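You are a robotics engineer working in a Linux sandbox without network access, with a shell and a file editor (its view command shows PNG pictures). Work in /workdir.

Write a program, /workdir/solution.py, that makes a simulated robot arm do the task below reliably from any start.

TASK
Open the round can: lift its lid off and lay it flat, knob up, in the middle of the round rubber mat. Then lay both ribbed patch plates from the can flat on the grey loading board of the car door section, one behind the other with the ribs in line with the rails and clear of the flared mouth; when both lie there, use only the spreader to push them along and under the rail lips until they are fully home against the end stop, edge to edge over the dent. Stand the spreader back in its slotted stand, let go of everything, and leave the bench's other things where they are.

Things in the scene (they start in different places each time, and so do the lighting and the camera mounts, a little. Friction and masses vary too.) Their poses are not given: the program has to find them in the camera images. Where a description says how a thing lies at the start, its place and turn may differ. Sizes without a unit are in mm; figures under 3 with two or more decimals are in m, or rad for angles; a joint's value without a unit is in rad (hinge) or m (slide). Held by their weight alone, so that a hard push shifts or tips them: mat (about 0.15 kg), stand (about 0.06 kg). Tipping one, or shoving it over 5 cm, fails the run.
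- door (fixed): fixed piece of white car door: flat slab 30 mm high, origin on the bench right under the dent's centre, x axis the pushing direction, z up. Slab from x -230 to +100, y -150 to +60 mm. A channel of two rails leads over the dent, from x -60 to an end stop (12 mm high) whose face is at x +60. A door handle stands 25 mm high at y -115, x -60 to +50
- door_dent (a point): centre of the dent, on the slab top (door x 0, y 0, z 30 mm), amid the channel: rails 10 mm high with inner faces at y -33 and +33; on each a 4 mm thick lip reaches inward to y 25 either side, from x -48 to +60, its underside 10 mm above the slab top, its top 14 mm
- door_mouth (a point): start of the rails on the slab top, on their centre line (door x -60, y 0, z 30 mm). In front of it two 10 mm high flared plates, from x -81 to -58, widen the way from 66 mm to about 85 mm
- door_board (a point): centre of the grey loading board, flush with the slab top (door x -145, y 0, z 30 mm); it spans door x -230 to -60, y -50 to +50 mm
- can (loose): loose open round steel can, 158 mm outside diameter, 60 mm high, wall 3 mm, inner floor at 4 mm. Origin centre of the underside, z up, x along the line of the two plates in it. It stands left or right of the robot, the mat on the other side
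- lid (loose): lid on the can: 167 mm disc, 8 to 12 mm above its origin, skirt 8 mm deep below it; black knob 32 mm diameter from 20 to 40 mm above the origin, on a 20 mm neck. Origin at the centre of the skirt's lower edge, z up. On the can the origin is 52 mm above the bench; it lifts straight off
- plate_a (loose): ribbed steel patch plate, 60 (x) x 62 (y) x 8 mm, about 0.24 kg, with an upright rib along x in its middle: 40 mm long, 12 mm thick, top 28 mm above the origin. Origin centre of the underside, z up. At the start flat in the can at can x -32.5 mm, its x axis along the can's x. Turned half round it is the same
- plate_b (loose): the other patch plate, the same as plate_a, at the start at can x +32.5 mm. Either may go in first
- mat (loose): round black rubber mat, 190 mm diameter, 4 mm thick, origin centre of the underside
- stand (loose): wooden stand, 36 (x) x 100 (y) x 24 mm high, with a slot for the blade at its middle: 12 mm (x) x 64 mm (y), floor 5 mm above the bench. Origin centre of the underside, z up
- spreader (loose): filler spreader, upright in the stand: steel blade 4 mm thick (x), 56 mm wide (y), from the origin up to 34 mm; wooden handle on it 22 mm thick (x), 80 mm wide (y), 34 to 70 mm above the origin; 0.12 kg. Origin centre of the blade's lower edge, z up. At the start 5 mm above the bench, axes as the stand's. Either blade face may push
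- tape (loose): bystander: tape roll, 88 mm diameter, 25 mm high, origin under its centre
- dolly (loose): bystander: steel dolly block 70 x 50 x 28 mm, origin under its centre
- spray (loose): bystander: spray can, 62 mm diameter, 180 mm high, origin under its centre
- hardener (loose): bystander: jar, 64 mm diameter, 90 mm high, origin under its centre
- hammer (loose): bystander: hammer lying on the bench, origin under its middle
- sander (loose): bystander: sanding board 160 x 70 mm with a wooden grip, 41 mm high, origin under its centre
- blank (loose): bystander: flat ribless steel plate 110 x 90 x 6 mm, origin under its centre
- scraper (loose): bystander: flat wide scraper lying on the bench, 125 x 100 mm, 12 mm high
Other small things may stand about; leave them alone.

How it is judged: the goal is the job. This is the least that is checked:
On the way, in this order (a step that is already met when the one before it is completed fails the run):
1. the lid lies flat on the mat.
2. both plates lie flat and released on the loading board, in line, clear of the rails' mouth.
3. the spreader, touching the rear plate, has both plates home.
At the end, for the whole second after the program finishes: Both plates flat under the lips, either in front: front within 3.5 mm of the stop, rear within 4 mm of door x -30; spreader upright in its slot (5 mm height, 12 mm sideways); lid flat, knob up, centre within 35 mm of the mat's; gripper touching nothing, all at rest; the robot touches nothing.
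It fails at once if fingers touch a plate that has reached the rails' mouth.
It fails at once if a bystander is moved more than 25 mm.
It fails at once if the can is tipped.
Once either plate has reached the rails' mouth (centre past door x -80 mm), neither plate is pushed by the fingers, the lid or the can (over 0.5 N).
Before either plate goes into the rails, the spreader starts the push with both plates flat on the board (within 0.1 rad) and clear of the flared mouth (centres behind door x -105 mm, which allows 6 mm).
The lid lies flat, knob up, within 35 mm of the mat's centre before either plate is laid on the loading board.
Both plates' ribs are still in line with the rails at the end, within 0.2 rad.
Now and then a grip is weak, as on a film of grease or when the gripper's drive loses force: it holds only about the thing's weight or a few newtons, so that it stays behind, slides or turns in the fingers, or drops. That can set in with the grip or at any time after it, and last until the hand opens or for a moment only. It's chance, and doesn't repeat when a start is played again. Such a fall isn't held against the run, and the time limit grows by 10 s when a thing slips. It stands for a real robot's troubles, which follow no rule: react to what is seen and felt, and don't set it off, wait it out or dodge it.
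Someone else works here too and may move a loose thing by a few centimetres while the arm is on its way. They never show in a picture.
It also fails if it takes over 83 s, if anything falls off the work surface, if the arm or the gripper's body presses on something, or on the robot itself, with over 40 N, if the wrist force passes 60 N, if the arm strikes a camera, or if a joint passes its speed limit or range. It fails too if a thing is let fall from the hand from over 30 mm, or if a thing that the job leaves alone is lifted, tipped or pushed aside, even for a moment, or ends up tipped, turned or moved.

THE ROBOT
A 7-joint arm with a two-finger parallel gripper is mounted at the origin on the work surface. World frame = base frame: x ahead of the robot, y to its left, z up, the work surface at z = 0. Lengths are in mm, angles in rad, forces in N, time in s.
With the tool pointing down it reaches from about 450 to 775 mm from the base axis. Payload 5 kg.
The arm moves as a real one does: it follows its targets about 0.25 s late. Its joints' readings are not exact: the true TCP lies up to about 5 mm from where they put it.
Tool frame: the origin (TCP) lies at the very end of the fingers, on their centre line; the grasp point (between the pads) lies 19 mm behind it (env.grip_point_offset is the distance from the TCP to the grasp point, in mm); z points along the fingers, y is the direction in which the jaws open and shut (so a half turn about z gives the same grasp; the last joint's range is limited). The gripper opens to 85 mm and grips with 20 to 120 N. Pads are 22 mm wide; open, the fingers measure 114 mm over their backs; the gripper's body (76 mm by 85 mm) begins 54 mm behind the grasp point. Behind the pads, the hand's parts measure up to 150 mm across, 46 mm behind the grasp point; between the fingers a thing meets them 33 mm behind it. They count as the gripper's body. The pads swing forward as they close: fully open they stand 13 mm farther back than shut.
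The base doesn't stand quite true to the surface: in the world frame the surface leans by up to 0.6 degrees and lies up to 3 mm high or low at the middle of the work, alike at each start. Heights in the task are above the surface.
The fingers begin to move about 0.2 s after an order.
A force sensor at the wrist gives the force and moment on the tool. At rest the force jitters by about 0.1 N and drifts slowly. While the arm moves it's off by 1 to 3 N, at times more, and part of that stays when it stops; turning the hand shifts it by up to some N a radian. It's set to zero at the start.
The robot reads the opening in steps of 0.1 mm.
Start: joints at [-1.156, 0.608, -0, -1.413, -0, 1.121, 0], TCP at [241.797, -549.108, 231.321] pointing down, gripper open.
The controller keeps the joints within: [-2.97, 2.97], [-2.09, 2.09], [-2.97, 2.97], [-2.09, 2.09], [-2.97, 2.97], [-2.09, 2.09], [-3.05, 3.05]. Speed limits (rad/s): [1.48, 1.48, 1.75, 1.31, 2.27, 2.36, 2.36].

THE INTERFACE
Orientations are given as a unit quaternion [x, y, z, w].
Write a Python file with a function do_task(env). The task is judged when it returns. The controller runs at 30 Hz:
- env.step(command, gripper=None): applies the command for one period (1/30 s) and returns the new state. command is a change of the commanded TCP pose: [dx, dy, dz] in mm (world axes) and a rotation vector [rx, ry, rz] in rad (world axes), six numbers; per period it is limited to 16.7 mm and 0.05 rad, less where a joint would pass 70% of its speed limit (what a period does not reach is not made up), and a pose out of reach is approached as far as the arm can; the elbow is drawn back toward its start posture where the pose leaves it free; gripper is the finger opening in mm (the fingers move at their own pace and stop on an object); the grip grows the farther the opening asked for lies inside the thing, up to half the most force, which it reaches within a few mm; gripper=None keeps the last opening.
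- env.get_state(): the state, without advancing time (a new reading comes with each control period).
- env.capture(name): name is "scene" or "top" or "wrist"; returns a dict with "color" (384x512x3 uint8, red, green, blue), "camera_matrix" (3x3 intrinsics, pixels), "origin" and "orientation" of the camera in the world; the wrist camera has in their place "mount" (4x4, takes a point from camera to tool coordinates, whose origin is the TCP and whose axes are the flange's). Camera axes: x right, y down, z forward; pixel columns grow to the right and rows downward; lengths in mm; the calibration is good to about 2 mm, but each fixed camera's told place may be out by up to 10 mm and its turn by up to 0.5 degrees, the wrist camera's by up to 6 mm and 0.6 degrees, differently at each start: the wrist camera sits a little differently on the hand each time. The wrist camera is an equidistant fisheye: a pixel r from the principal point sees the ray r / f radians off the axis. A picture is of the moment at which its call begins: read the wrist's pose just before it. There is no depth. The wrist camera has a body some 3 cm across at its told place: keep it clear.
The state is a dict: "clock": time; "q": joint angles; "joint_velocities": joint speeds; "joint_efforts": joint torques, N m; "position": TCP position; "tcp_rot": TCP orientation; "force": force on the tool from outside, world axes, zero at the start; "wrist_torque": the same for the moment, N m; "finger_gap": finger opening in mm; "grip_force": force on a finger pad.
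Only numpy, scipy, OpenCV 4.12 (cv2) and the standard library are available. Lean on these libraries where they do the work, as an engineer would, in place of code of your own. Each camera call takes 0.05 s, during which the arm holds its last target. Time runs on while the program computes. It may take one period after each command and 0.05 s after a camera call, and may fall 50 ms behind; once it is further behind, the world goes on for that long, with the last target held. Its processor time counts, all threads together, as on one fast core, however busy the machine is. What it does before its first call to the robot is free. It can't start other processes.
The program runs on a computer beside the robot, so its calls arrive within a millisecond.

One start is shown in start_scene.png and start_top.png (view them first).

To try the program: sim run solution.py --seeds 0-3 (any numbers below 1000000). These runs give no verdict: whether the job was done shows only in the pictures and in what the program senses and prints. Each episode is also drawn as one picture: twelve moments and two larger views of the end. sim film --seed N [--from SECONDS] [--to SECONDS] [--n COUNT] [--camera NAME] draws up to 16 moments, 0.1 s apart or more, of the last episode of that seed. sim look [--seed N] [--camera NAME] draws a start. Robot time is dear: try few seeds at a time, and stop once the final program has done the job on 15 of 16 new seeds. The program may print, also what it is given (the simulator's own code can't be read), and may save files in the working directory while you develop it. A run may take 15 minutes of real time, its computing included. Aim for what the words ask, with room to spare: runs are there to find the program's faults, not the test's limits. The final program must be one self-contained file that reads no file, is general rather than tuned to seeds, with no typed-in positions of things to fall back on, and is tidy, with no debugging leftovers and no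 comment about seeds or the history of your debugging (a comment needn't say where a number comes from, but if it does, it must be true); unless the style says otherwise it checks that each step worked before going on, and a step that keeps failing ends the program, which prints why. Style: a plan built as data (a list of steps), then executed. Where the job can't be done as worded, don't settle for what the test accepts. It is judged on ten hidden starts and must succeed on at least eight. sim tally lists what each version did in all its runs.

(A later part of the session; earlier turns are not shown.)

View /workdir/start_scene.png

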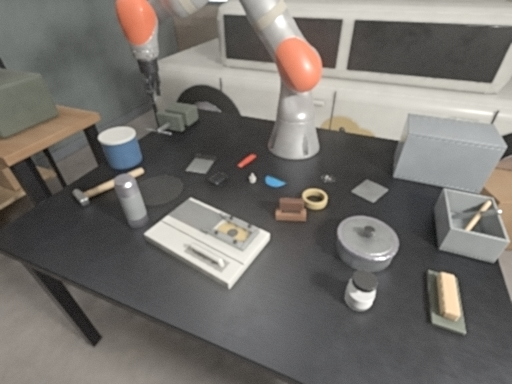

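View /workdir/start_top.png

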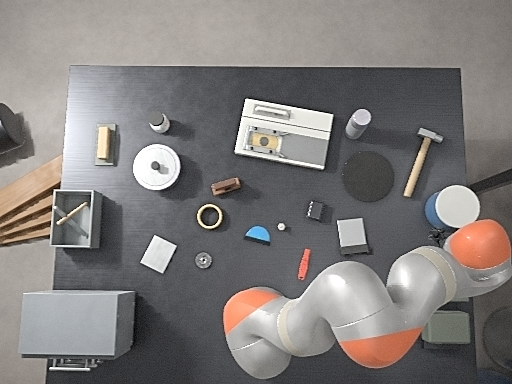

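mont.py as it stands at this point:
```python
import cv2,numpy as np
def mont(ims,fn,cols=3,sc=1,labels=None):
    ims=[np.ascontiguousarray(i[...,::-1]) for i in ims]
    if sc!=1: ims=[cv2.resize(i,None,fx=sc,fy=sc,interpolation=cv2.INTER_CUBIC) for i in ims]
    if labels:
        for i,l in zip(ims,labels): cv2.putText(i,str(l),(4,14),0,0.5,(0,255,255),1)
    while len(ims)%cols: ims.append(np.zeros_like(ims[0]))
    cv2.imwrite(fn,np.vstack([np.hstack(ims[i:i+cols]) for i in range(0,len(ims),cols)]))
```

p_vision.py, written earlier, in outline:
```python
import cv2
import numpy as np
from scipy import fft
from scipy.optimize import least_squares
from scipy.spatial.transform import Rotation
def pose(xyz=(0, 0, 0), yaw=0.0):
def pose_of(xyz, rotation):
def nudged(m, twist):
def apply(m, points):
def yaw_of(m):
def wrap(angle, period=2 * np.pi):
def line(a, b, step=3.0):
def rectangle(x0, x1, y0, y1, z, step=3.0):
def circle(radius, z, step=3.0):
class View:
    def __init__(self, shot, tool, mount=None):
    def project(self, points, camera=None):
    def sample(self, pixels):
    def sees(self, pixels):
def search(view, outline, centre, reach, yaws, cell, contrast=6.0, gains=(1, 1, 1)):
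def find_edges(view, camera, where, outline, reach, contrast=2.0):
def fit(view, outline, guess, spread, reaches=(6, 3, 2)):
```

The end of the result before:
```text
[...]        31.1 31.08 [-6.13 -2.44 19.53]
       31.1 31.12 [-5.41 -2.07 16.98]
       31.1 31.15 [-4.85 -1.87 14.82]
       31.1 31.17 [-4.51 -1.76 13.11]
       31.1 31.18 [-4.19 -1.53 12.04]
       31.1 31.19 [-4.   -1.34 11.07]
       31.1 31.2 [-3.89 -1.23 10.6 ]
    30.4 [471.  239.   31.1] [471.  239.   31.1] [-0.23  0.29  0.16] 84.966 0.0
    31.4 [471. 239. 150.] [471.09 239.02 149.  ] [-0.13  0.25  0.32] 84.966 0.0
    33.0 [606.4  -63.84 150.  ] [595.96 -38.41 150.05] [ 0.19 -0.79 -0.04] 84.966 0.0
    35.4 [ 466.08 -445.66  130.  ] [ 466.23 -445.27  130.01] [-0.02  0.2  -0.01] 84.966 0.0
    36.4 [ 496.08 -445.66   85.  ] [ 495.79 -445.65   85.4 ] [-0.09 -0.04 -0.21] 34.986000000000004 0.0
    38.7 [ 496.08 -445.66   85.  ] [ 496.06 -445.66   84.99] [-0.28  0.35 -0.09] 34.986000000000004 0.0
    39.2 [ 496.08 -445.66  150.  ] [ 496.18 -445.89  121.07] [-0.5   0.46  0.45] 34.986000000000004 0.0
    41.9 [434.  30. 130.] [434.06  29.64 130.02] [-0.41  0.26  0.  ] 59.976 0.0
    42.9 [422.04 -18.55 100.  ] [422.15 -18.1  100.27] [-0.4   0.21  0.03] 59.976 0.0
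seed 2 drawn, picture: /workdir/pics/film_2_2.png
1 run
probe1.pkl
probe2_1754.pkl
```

```bash
cd /workdir; python3 -c "
import pickle,numpy as np
from mont import *
log,caps=pickle.load(open('data/probe2_1754.pkl','rb'))
w=caps[1:]
mont([c[3]['color'] for c in w[:12]],'m.png',3,1,[c[0] for c in w[:12]])
mont([c[3]['color'] for c in w[12:]],'m2.png',3,1,[c[0] for c in w[12:]])
print(caps[1][3]['mount'],caps[1][3]['camera_matrix'])
"
```

View /workdir/m.png

View /workdir/m2.png

```text
[[-5.22202446e-04 -9.49497839e-01 -3.13773137e-01  8.07950990e+01]
 [ 9.99999796e-01 -6.11238981e-04  1.85381554e-04  2.23370573e+01]
 [-3.67809758e-04 -3.13772976e-01  9.49497964e-01 -1.42422367e+02]
 [ 0.00000000e+00  0.00000000e+00  0.00000000e+00  1.00000000e+00]] [[314.69468959   0.         251.9643446 ]
 [  0.         314.69468959 191.49631662]
 [  0.           0.           1.        ]]
```

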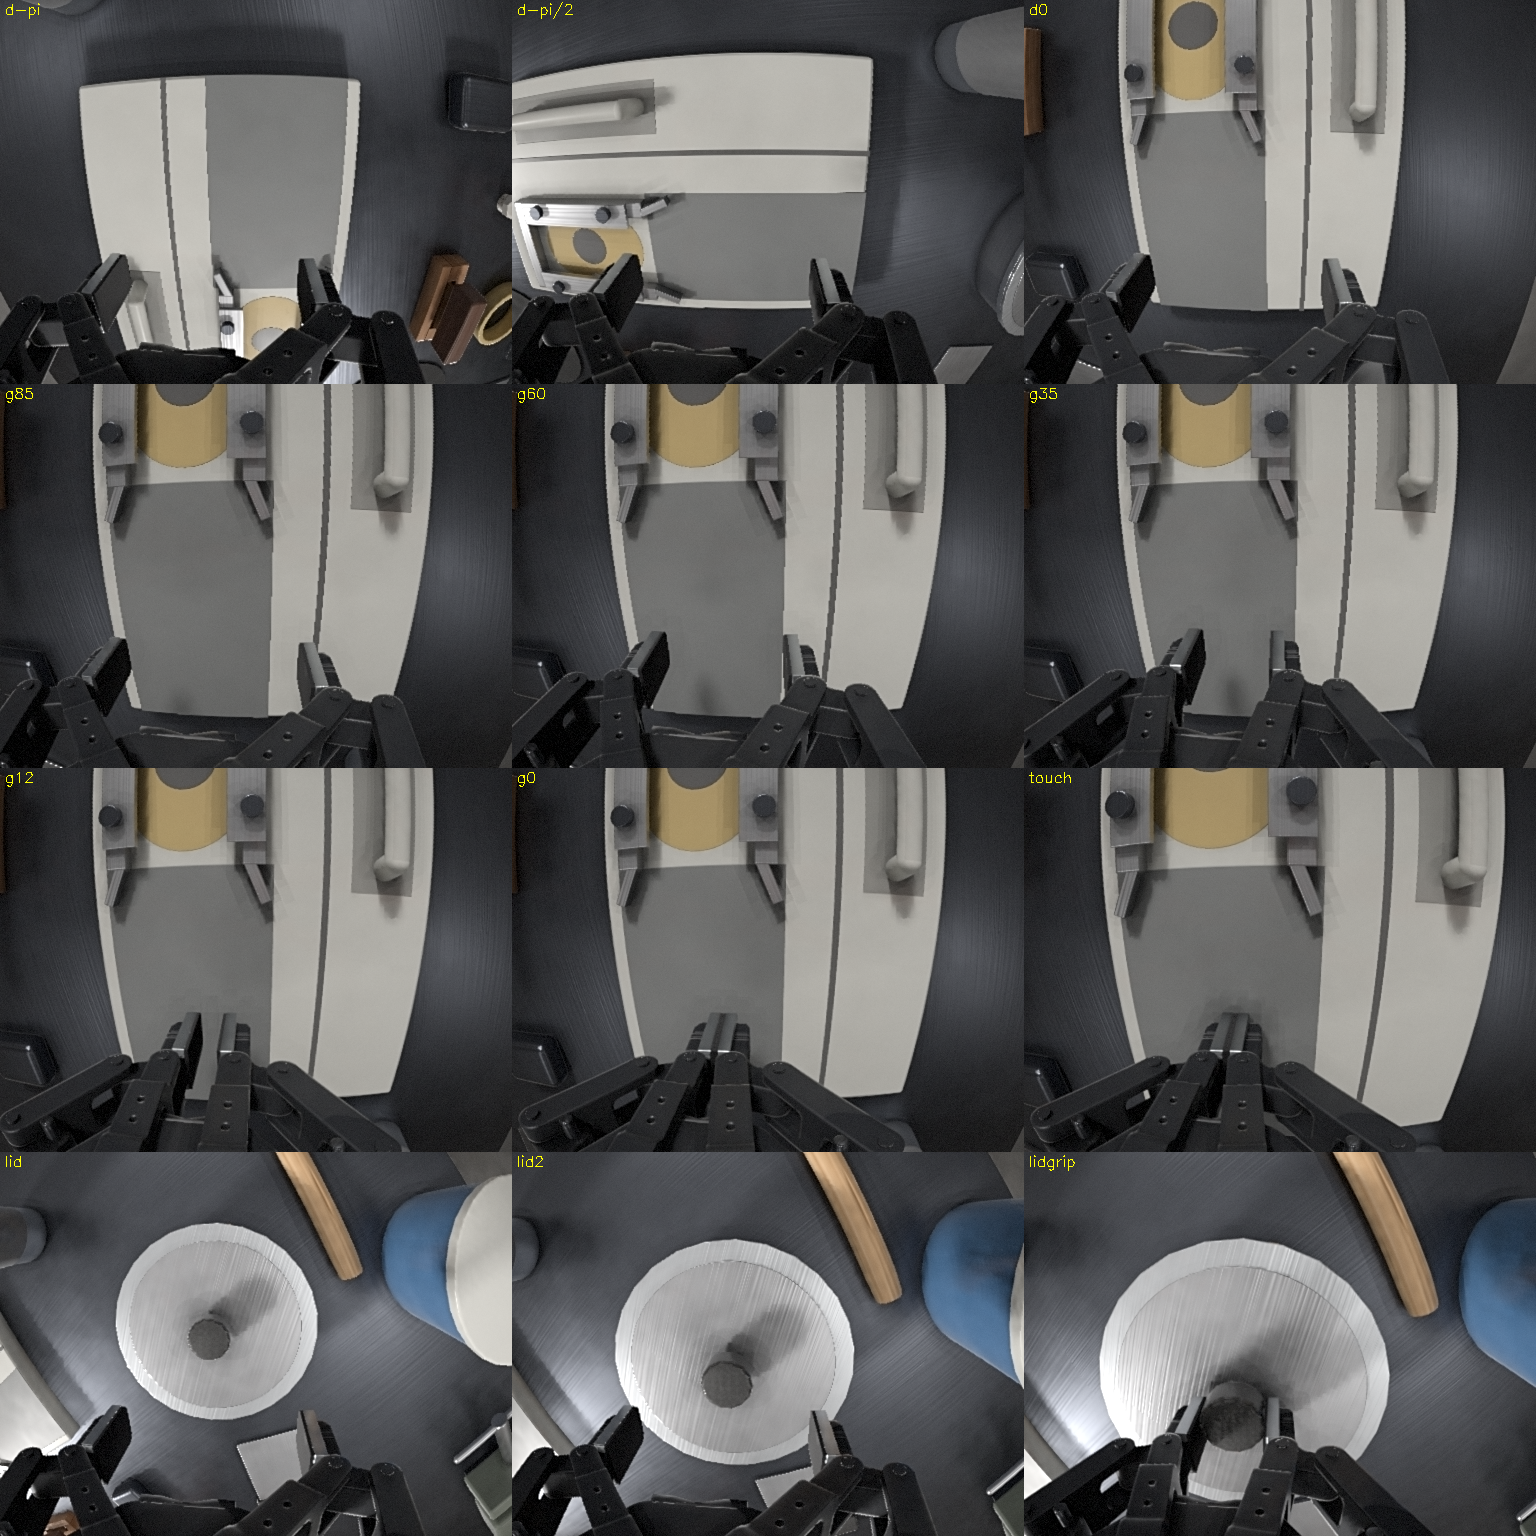

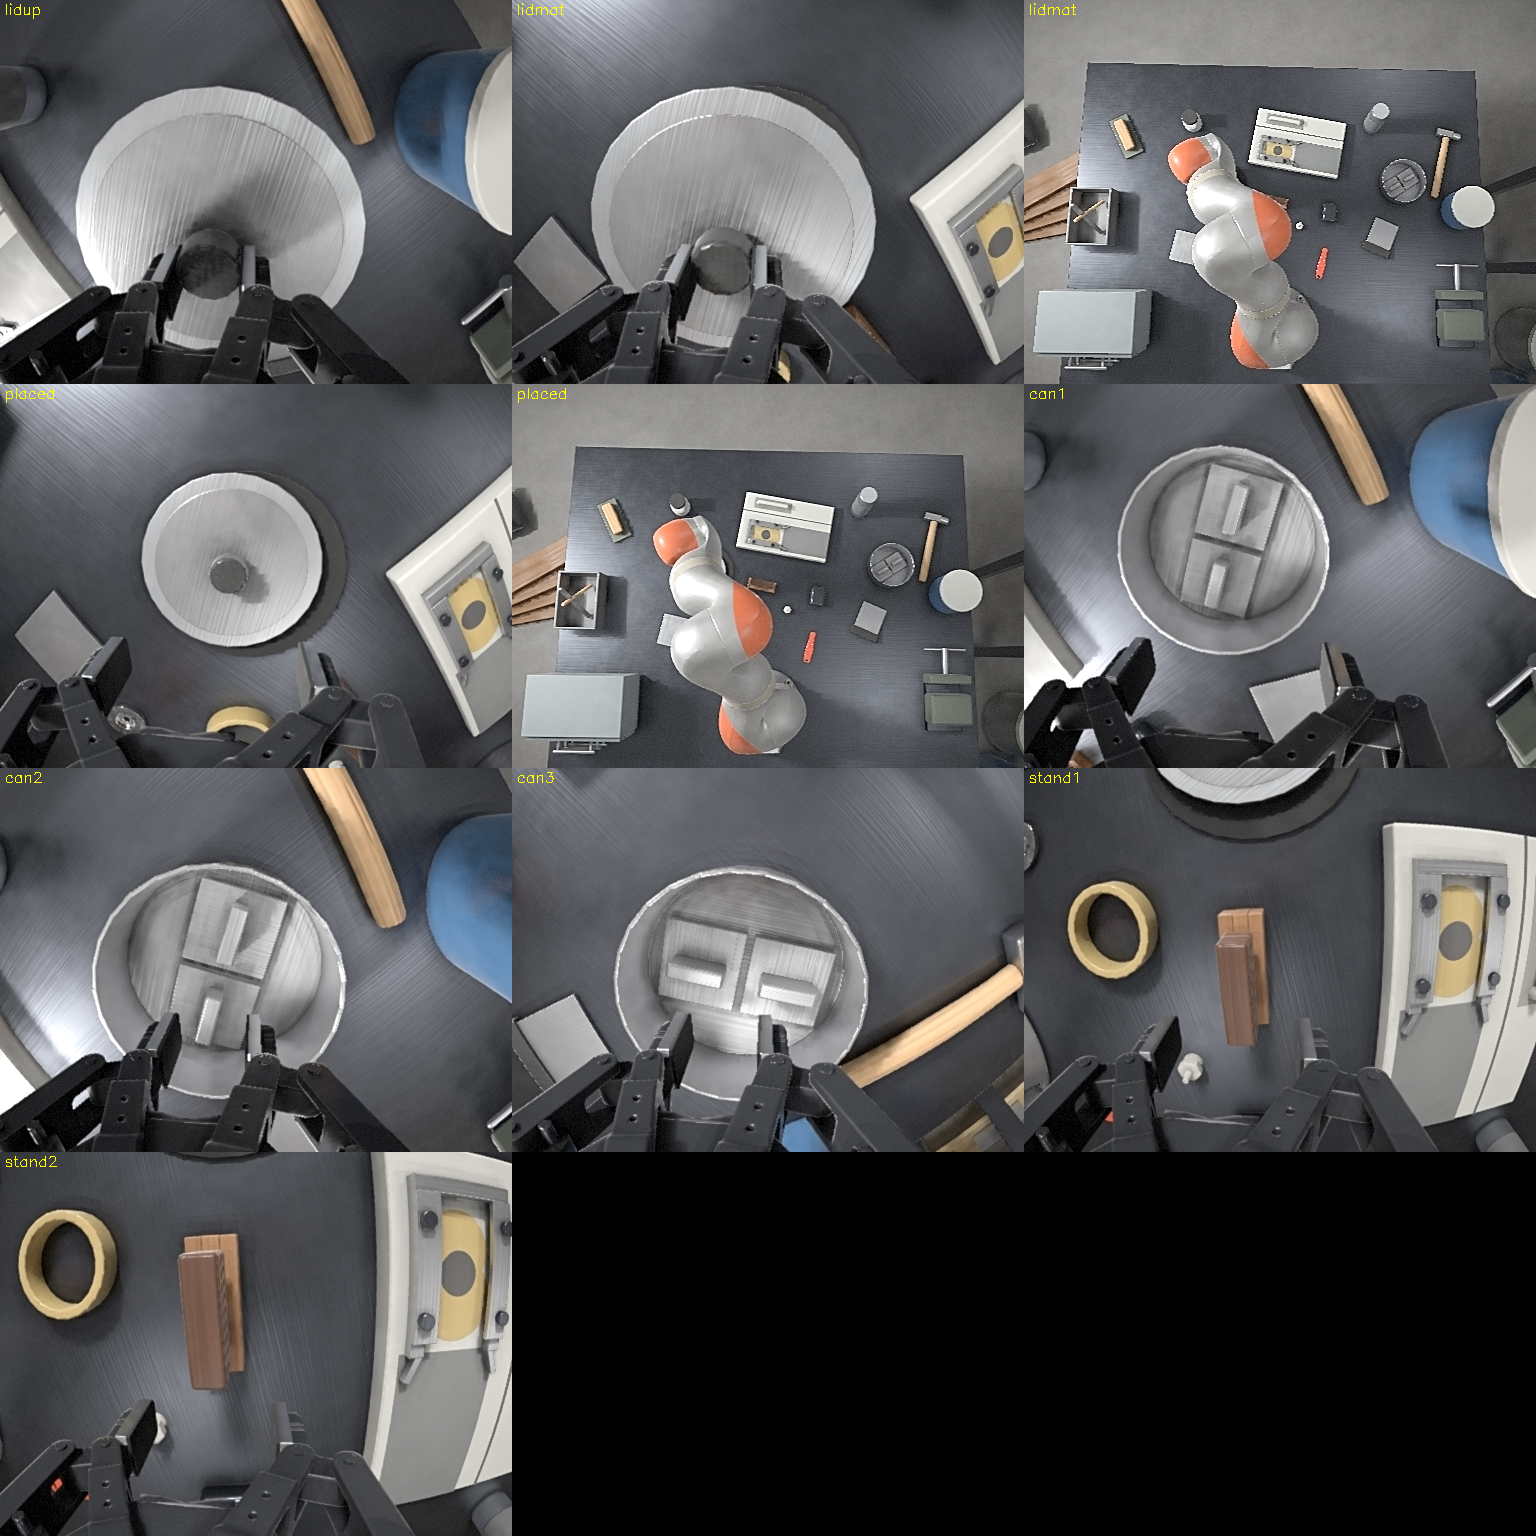

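```bash
cd /workdir; cat > t_cal.py <<'E'
from p_vision import *
import pickle,time
from mont import mont
np.set_printoptions(precision=2,suppress=True,linewidth=150)
log,caps=pickle.load(open('data/probe2_1754.pkl','rb'))
def mk(c,m=None): return View(c[3],pose_of(c[2]['position'],Rotation.from_quat(c[2]['tcp_rot'])),m)
parts=dict(b1=line((-228,-50,30),(-88,-50,30)),b2=line((-228,50,30),(-88,50,30)),b3=line((-60,-25,30),(-60,25,30),1.5),rear=line((-230,-145,30),(-230,55,30)),far=line((-225,-150,30),(95,-150,30)),near=line((-225,60,30),(95,60,30)),dent=circle(18,30),front=line((100,-145,30),(100,55,30)))
D=np.vstack(list(parts.values()))
cs=caps[1:10];vs=[mk(c) for c in cs]
M0=caps[1][3]['mount']
door,s=search(mk(caps[0]),D,(550,0,0),300,np.arange(0,6.28,.05),5,15)
door,s=search(vs[1],D,door[:3,3],40,yaw_of(door)+np.arange(-.08,.08,.01),1.5);print(s)
for c,v in zip(cs,vs):
    p,q=fit(v,D,door,np.r_[10,10,10,.02,.02,.03],(12,6,3,2));print(c[0],apply(p,(-150,0,30)),np.degrees(Rotation.from_matrix(p[:3,:3]).as_euler('xyz')),q)
sp=np.r_[10,10,10,.02,.02,.03,4,4,4,.01,.01,.01]
def mnt(t): return pose(t[:3])@nudged(M0,np.r_[0,0,0,t[3:]])
t=np.zeros(12)
use=[0,1,2,3,8]
for reach in (12,6,3,2):
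    obs=[find_edges(vs[i],vs[i].tool@mnt((t*sp)[6:]),nudged(door,(t*sp)[:6]),D,reach) for i in use]
    obs=[tuple(a[o[1][:,1]<235] for a in o) for o in obs]
    def err(t):
        d=nudged(door,(t*sp)[:6]);m=mnt((t*sp)[6:])
        return np.concatenate([((vs[i].project(apply(d,p),vs[i].tool@m)-f)*n).sum(1) for i,(p,f,n) in zip(use,obs)]+[t])
    r=least_squares(err,t,loss='soft_l1',f_scale=.5);t=r.x
    print((t*sp)[6:9],np.degrees((t*sp)[9:]),np.median(abs(r.fun)))
d=nudged(door,(t*sp)[:6]);m=mnt((t*sp)[6:]);print(apply(d,(-150,0,30)),np.degrees(Rotation.from_matrix(d[:3,:3]).as_euler('xyz')))
for k,e in parts.items():
    o=[]
    for i in use:
        p,f,n=find_edges(vs[i],vs[i].tool@m,d,e,3); r=((vs[i].project(apply(d,p),vs[i].tool@m)-f)*n).sum(1)[f[:,1]<235]
        o.append(np.median(r) if len(r)>5 else np.nan)
    print(k,np.array(o))
pickle.dump((d,m),open('data/cal2.pkl','wb'))
m2=pose((0,0,34.4-apply(d,(-150,0,30))[2]))
m2=np.linalg.inv(m2)@m
print(m2[:3,3]-M0[:3,3])
ims=[]
for c in cs[3:8]:
    v=mk(c,m2);g=c[2]['finger_gap'];im=cv2.resize(v.rgb[225:320,50:350],None,fx=5,fy=5,interpolation=cv2.INTER_CUBIC)
    z=np.sqrt(57.15**2-(g/2-4.9)**2)-56.94
    for sg in(-1,1):
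        for x in(-11,11):
            for y in(0,7.5):
                for dz in (0,-37.5):
                    u=(v.project(apply(v.tool,(x,sg*(g/2+y),z+dz)))-(50,225)+.5)*5
                    cv2.circle(im,tuple(u.astype(int)),2,(255,0,0),-1)
    ims.append(im)
mont(ims[:1]+ims[2:],'m.png',1)
E
python3 t_cal.py
```

View /workdir/m.png

```text
0.6405025720596313
d-pi [ 584.57 -134.01   32.76] [ 0.37 -0.86 80.18] 0.6627680311890838
d-pi/2 [ 581.03 -139.68   32.89] [-1.07 -0.04 80.2 ] 0.7563352826510721
d0 [ 587.05 -143.8    32.12] [-0.41  0.04 80.01] 0.6354775828460039
g85 [ 586.99 -143.74   32.48] [-0.43  0.12 79.95] 0.557504873294347
g60 [ 587.13 -143.87   32.36] [-0.36 -0.01 80.  ] 0.5107212475633528
g35 [ 580.91 -142.52   24.07] [-4.29  3.63 82.21] 0.3333333333333333
g12 [ 576.98 -142.11   15.81] [-3.81 -0.77 79.96] 0.4093567251461988
g0 [ 577.31 -142.22   17.77] [-4.93  0.47 80.61] 0.40545808966861596
touch [ 579.81 -142.61   22.07] [-2.48  0.47 80.53] 0.33723196881091616
[ 3.93 -1.2   0.17] [ 0.18 -0.18 -0.43] 0.5738427582117592
[ 4.   -2.4   0.35] [ 0.2   0.03 -1.02] 0.30190514816002806
[ 3.9  -2.3   0.35] [ 0.23  0.   -1.02] 0.30178702434656723
[ 3.86 -1.95  0.34] [ 0.24 -0.07 -0.84] 0.2885308494800924
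[ 585.89 -139.29   31.47] [-0.39 -0.35 80.84]
b1 [ 0.11 -0.8  -0.15  0.02  0.27]
b2 [-0.65   nan -0.63 -1.03 -1.51]
b3 [  nan  0.45 -0.36 -0.05  0.03]
rear [-0.03  0.17   nan   nan   nan]
far [-0.15  0.19 -0.14 -0.08  0.05]
near [0.36  nan 0.35 0.36 0.19]
dent [  nan -0.76  0.13 -1.61   nan]
front [nan nan nan nan nan]
[ 3.86 -1.95 -2.59]
```

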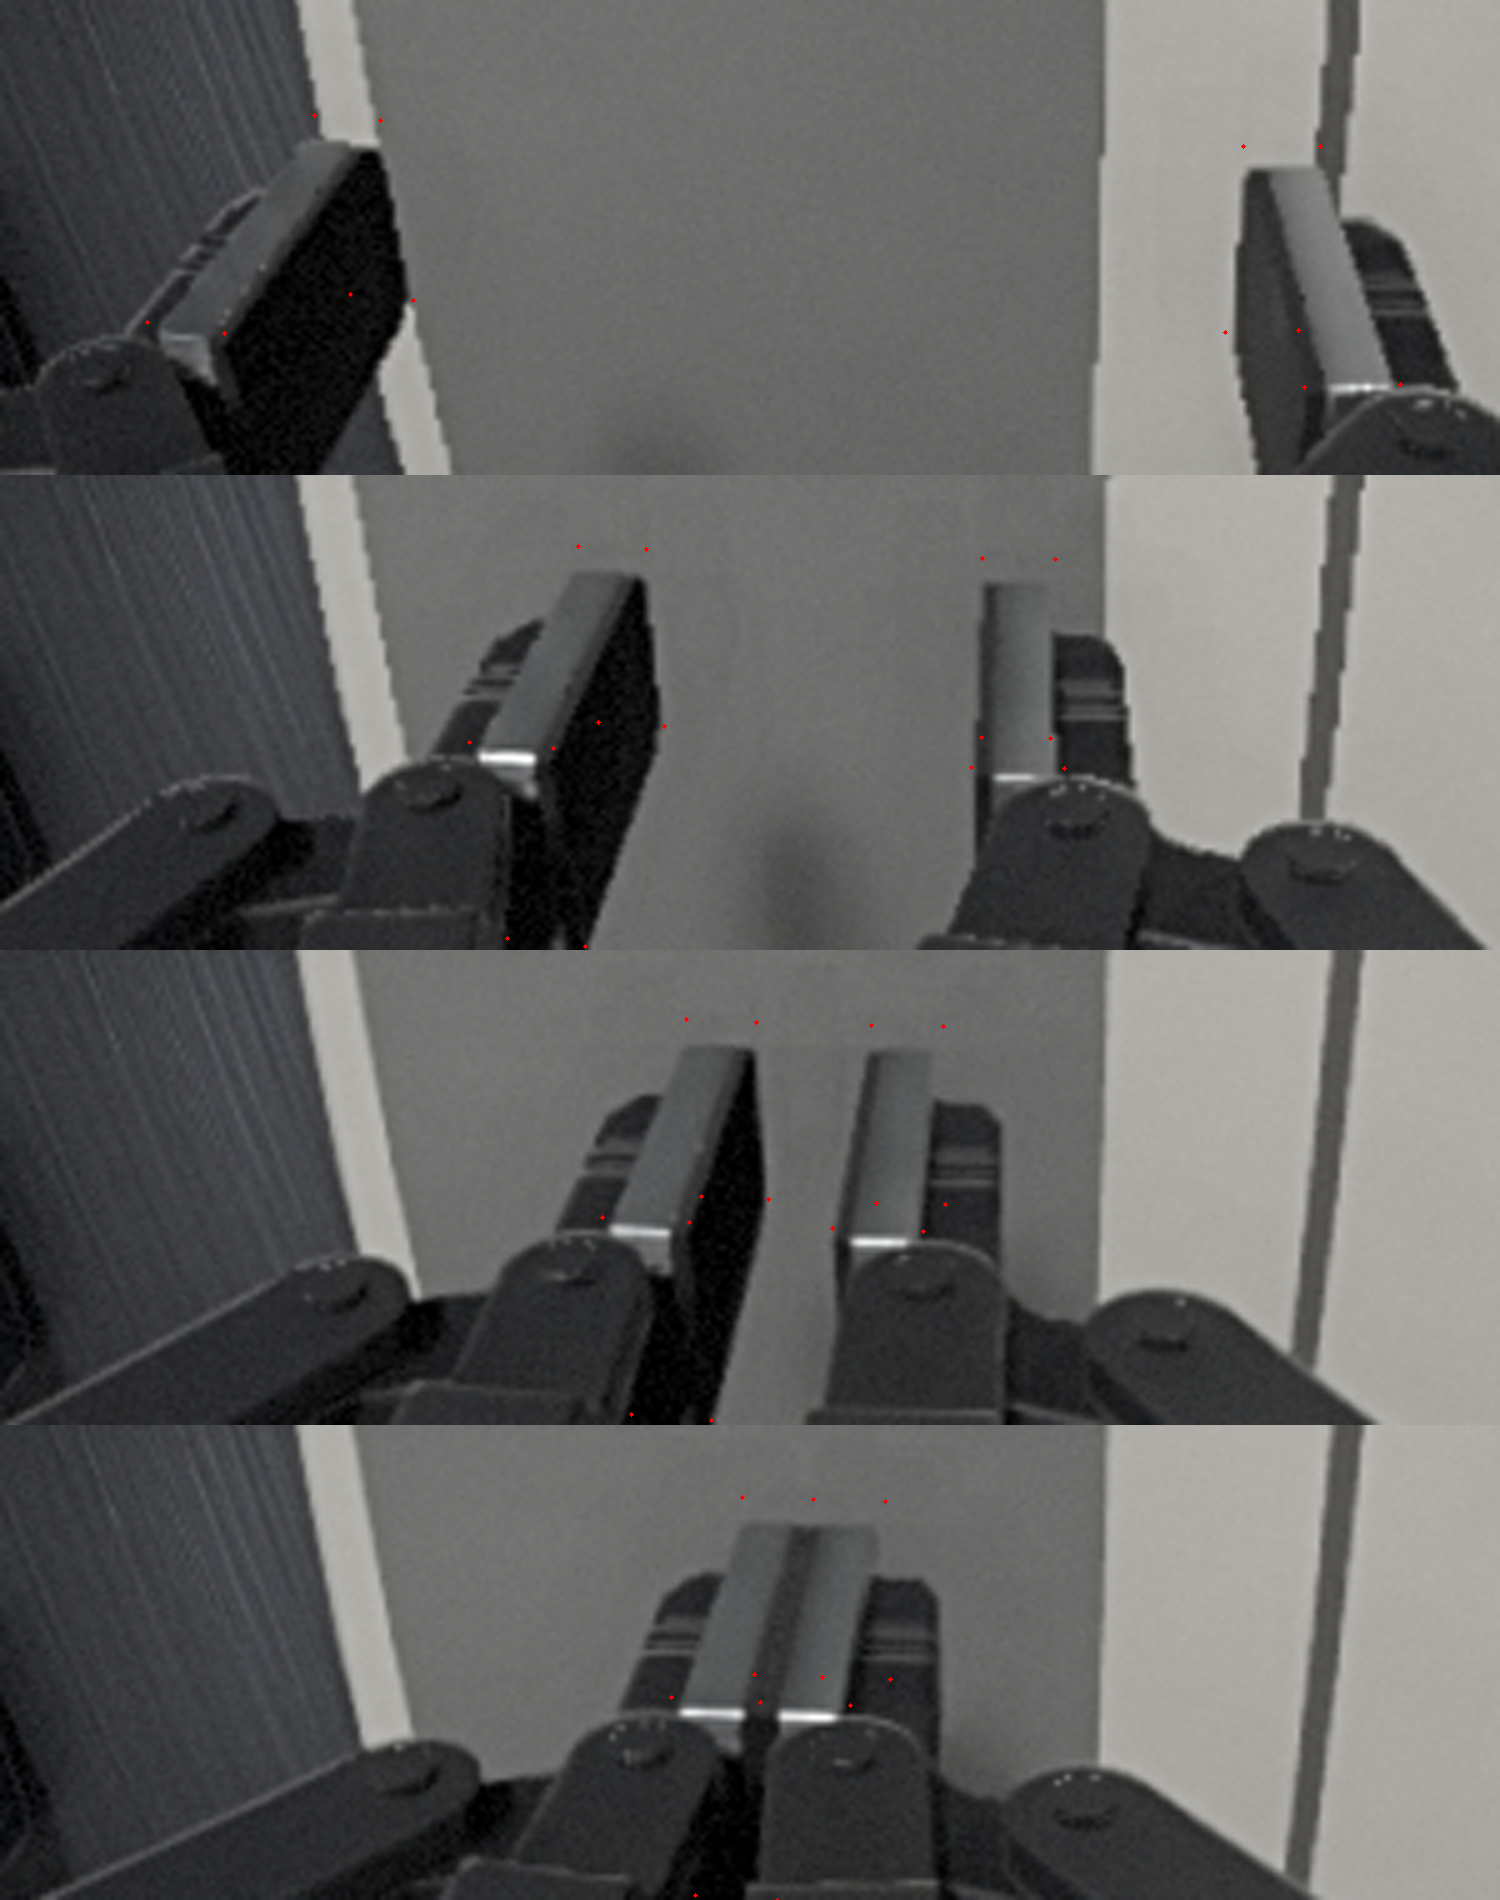

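```bash
cd /workdir; cat > t2.py <<'E'
from p_vision import *
import pickle,glob,time
from mont import mont
np.set_printoptions(precision=2,suppress=True,linewidth=150)
ims=[]
for f in sorted(glob.glob('looks/top*'))[:20]:
    im=cv2.imread(f)[...,::-1].copy()
    h=cv2.cvtColor(cv2.GaussianBlur(im,(0,0),1.5),cv2.COLOR_RGB2HSV)
    m=cv2.inRange(h,(2,55,40),(13,150,210))
    g=cv2.cvtColor(im,cv2.COLOR_RGB2GRAY)
    d=cv2.erode((cv2.GaussianBlur(g,(0,0),1.5)<125).astype('u1'),cv2.getStructuringElement(cv2.MORPH_ELLIPSE,(31,31)))
    im[m>0]=(0,255,0);im[d>0,2]=200;ims.append(im[70:300,60:460])
mont(ims,'m.png',4)
log,caps=pickle.load(open('data/probe2_1754.pkl','rb'))
d,m=pickle.load(open('data/cal2.pkl','rb'));m[2,3]-=2.9
def mk(c): return View(c[3],pose_of(c[2]['position'],Rotation.from_quat(c[2]['tcp_rot'])),m)
C={c[0]:mk(c) for c in caps if c[1]=='wrist'}
PL=np.vstack([rectangle(-30,30,-31,31,8,2),rectangle(-20,20,-6,6,28,1.2)])
H=rectangle(-40,40,-11,11,70,2);ST=rectangle(-50,50,-18,18,24,2)
LID=np.vstack([circle(83.2,12),circle(16,40,1)])
ims=[]
for k,sh,c,r,yaws in [('can1',PL,(496,-445,6),50,np.arange(0,3.14,.05)),('can2',PL,(496,-445,6),50,np.arange(0,3.14,.05)),('can3',PL,(496,-445,6),50,np.arange(0,3.14,.05)),('stand1',H,(434,30,10),50,np.arange(0,3.14,.05)),('stand2',H,(434,30,10),50,np.arange(0,3.14,.05)),('lid2',LID,(496,-445,54),50,[0])]:
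    v=C[k];t=time.process_time();p,s=search(v,sh,c,r,yaws,1.2,4);p2,q=fit(v,sh,p,np.r_[3,3,5,.003,.003,.05],(3,2))
    print(k,p[:3,3],yaw_of(p),s,p2[:3,3],yaw_of(p2),q,time.process_time()-t)
    im=cv2.resize(v.rgb,None,fx=3,fy=3,interpolation=cv2.INTER_CUBIC);U=(v.project(apply(p2,sh[:,:3]))+.5)*3
    for u in U: cv2.circle(im,tuple(u.astype(int)),1,(255,0,0))
    c=U.mean(0).astype(int).clip(280,None);ims.append(im[c[1]-280:c[1]+280,c[0]-280:c[0]+280])
mont(ims,'m2.png',3)
E
python3 t2.py
```

View /workdir/m.png

View /workdir/m2.png

```text
can1 [ 518.8 -475.     6. ] 2.15 0.8731099367141724 [ 519.26 -474.04    5.2 ] 2.152062817180377 0.9134615384615384 0.05044175800000006
can2 [ 518.8 -475.     6. ] 2.15 0.8547940850257874 [ 518.72 -473.88    4.53] 2.1503484432038653 0.7403846153846154 0.05005177800000005
can3 [ 484.  -419.8    6. ] 2.15 0.7799168825149536 [ 481.43 -420.19    1.85] 2.1464061226033504 0.7980769230769231 0.04780762400000005
stand1 [424.4  25.2  10. ] 1.4000000000000001 0.6751973628997803 [423.42  22.9    4.84] 1.4213548180585331 0.47058823529411764 0.03190156700000002
stand2 [425.6  24.   10. ] 1.4000000000000001 0.7047092318534851 [424.86  23.8    7.41] 1.394283962081834 0.8921568627450981 0.02982031399999996
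lid2 [ 500.8 -446.2   54. ] 0.0 0.8322017788887024 [ 501.04 -446.84   54.97] 0.0011917190501938436 0.76 0.031201065999999944
```

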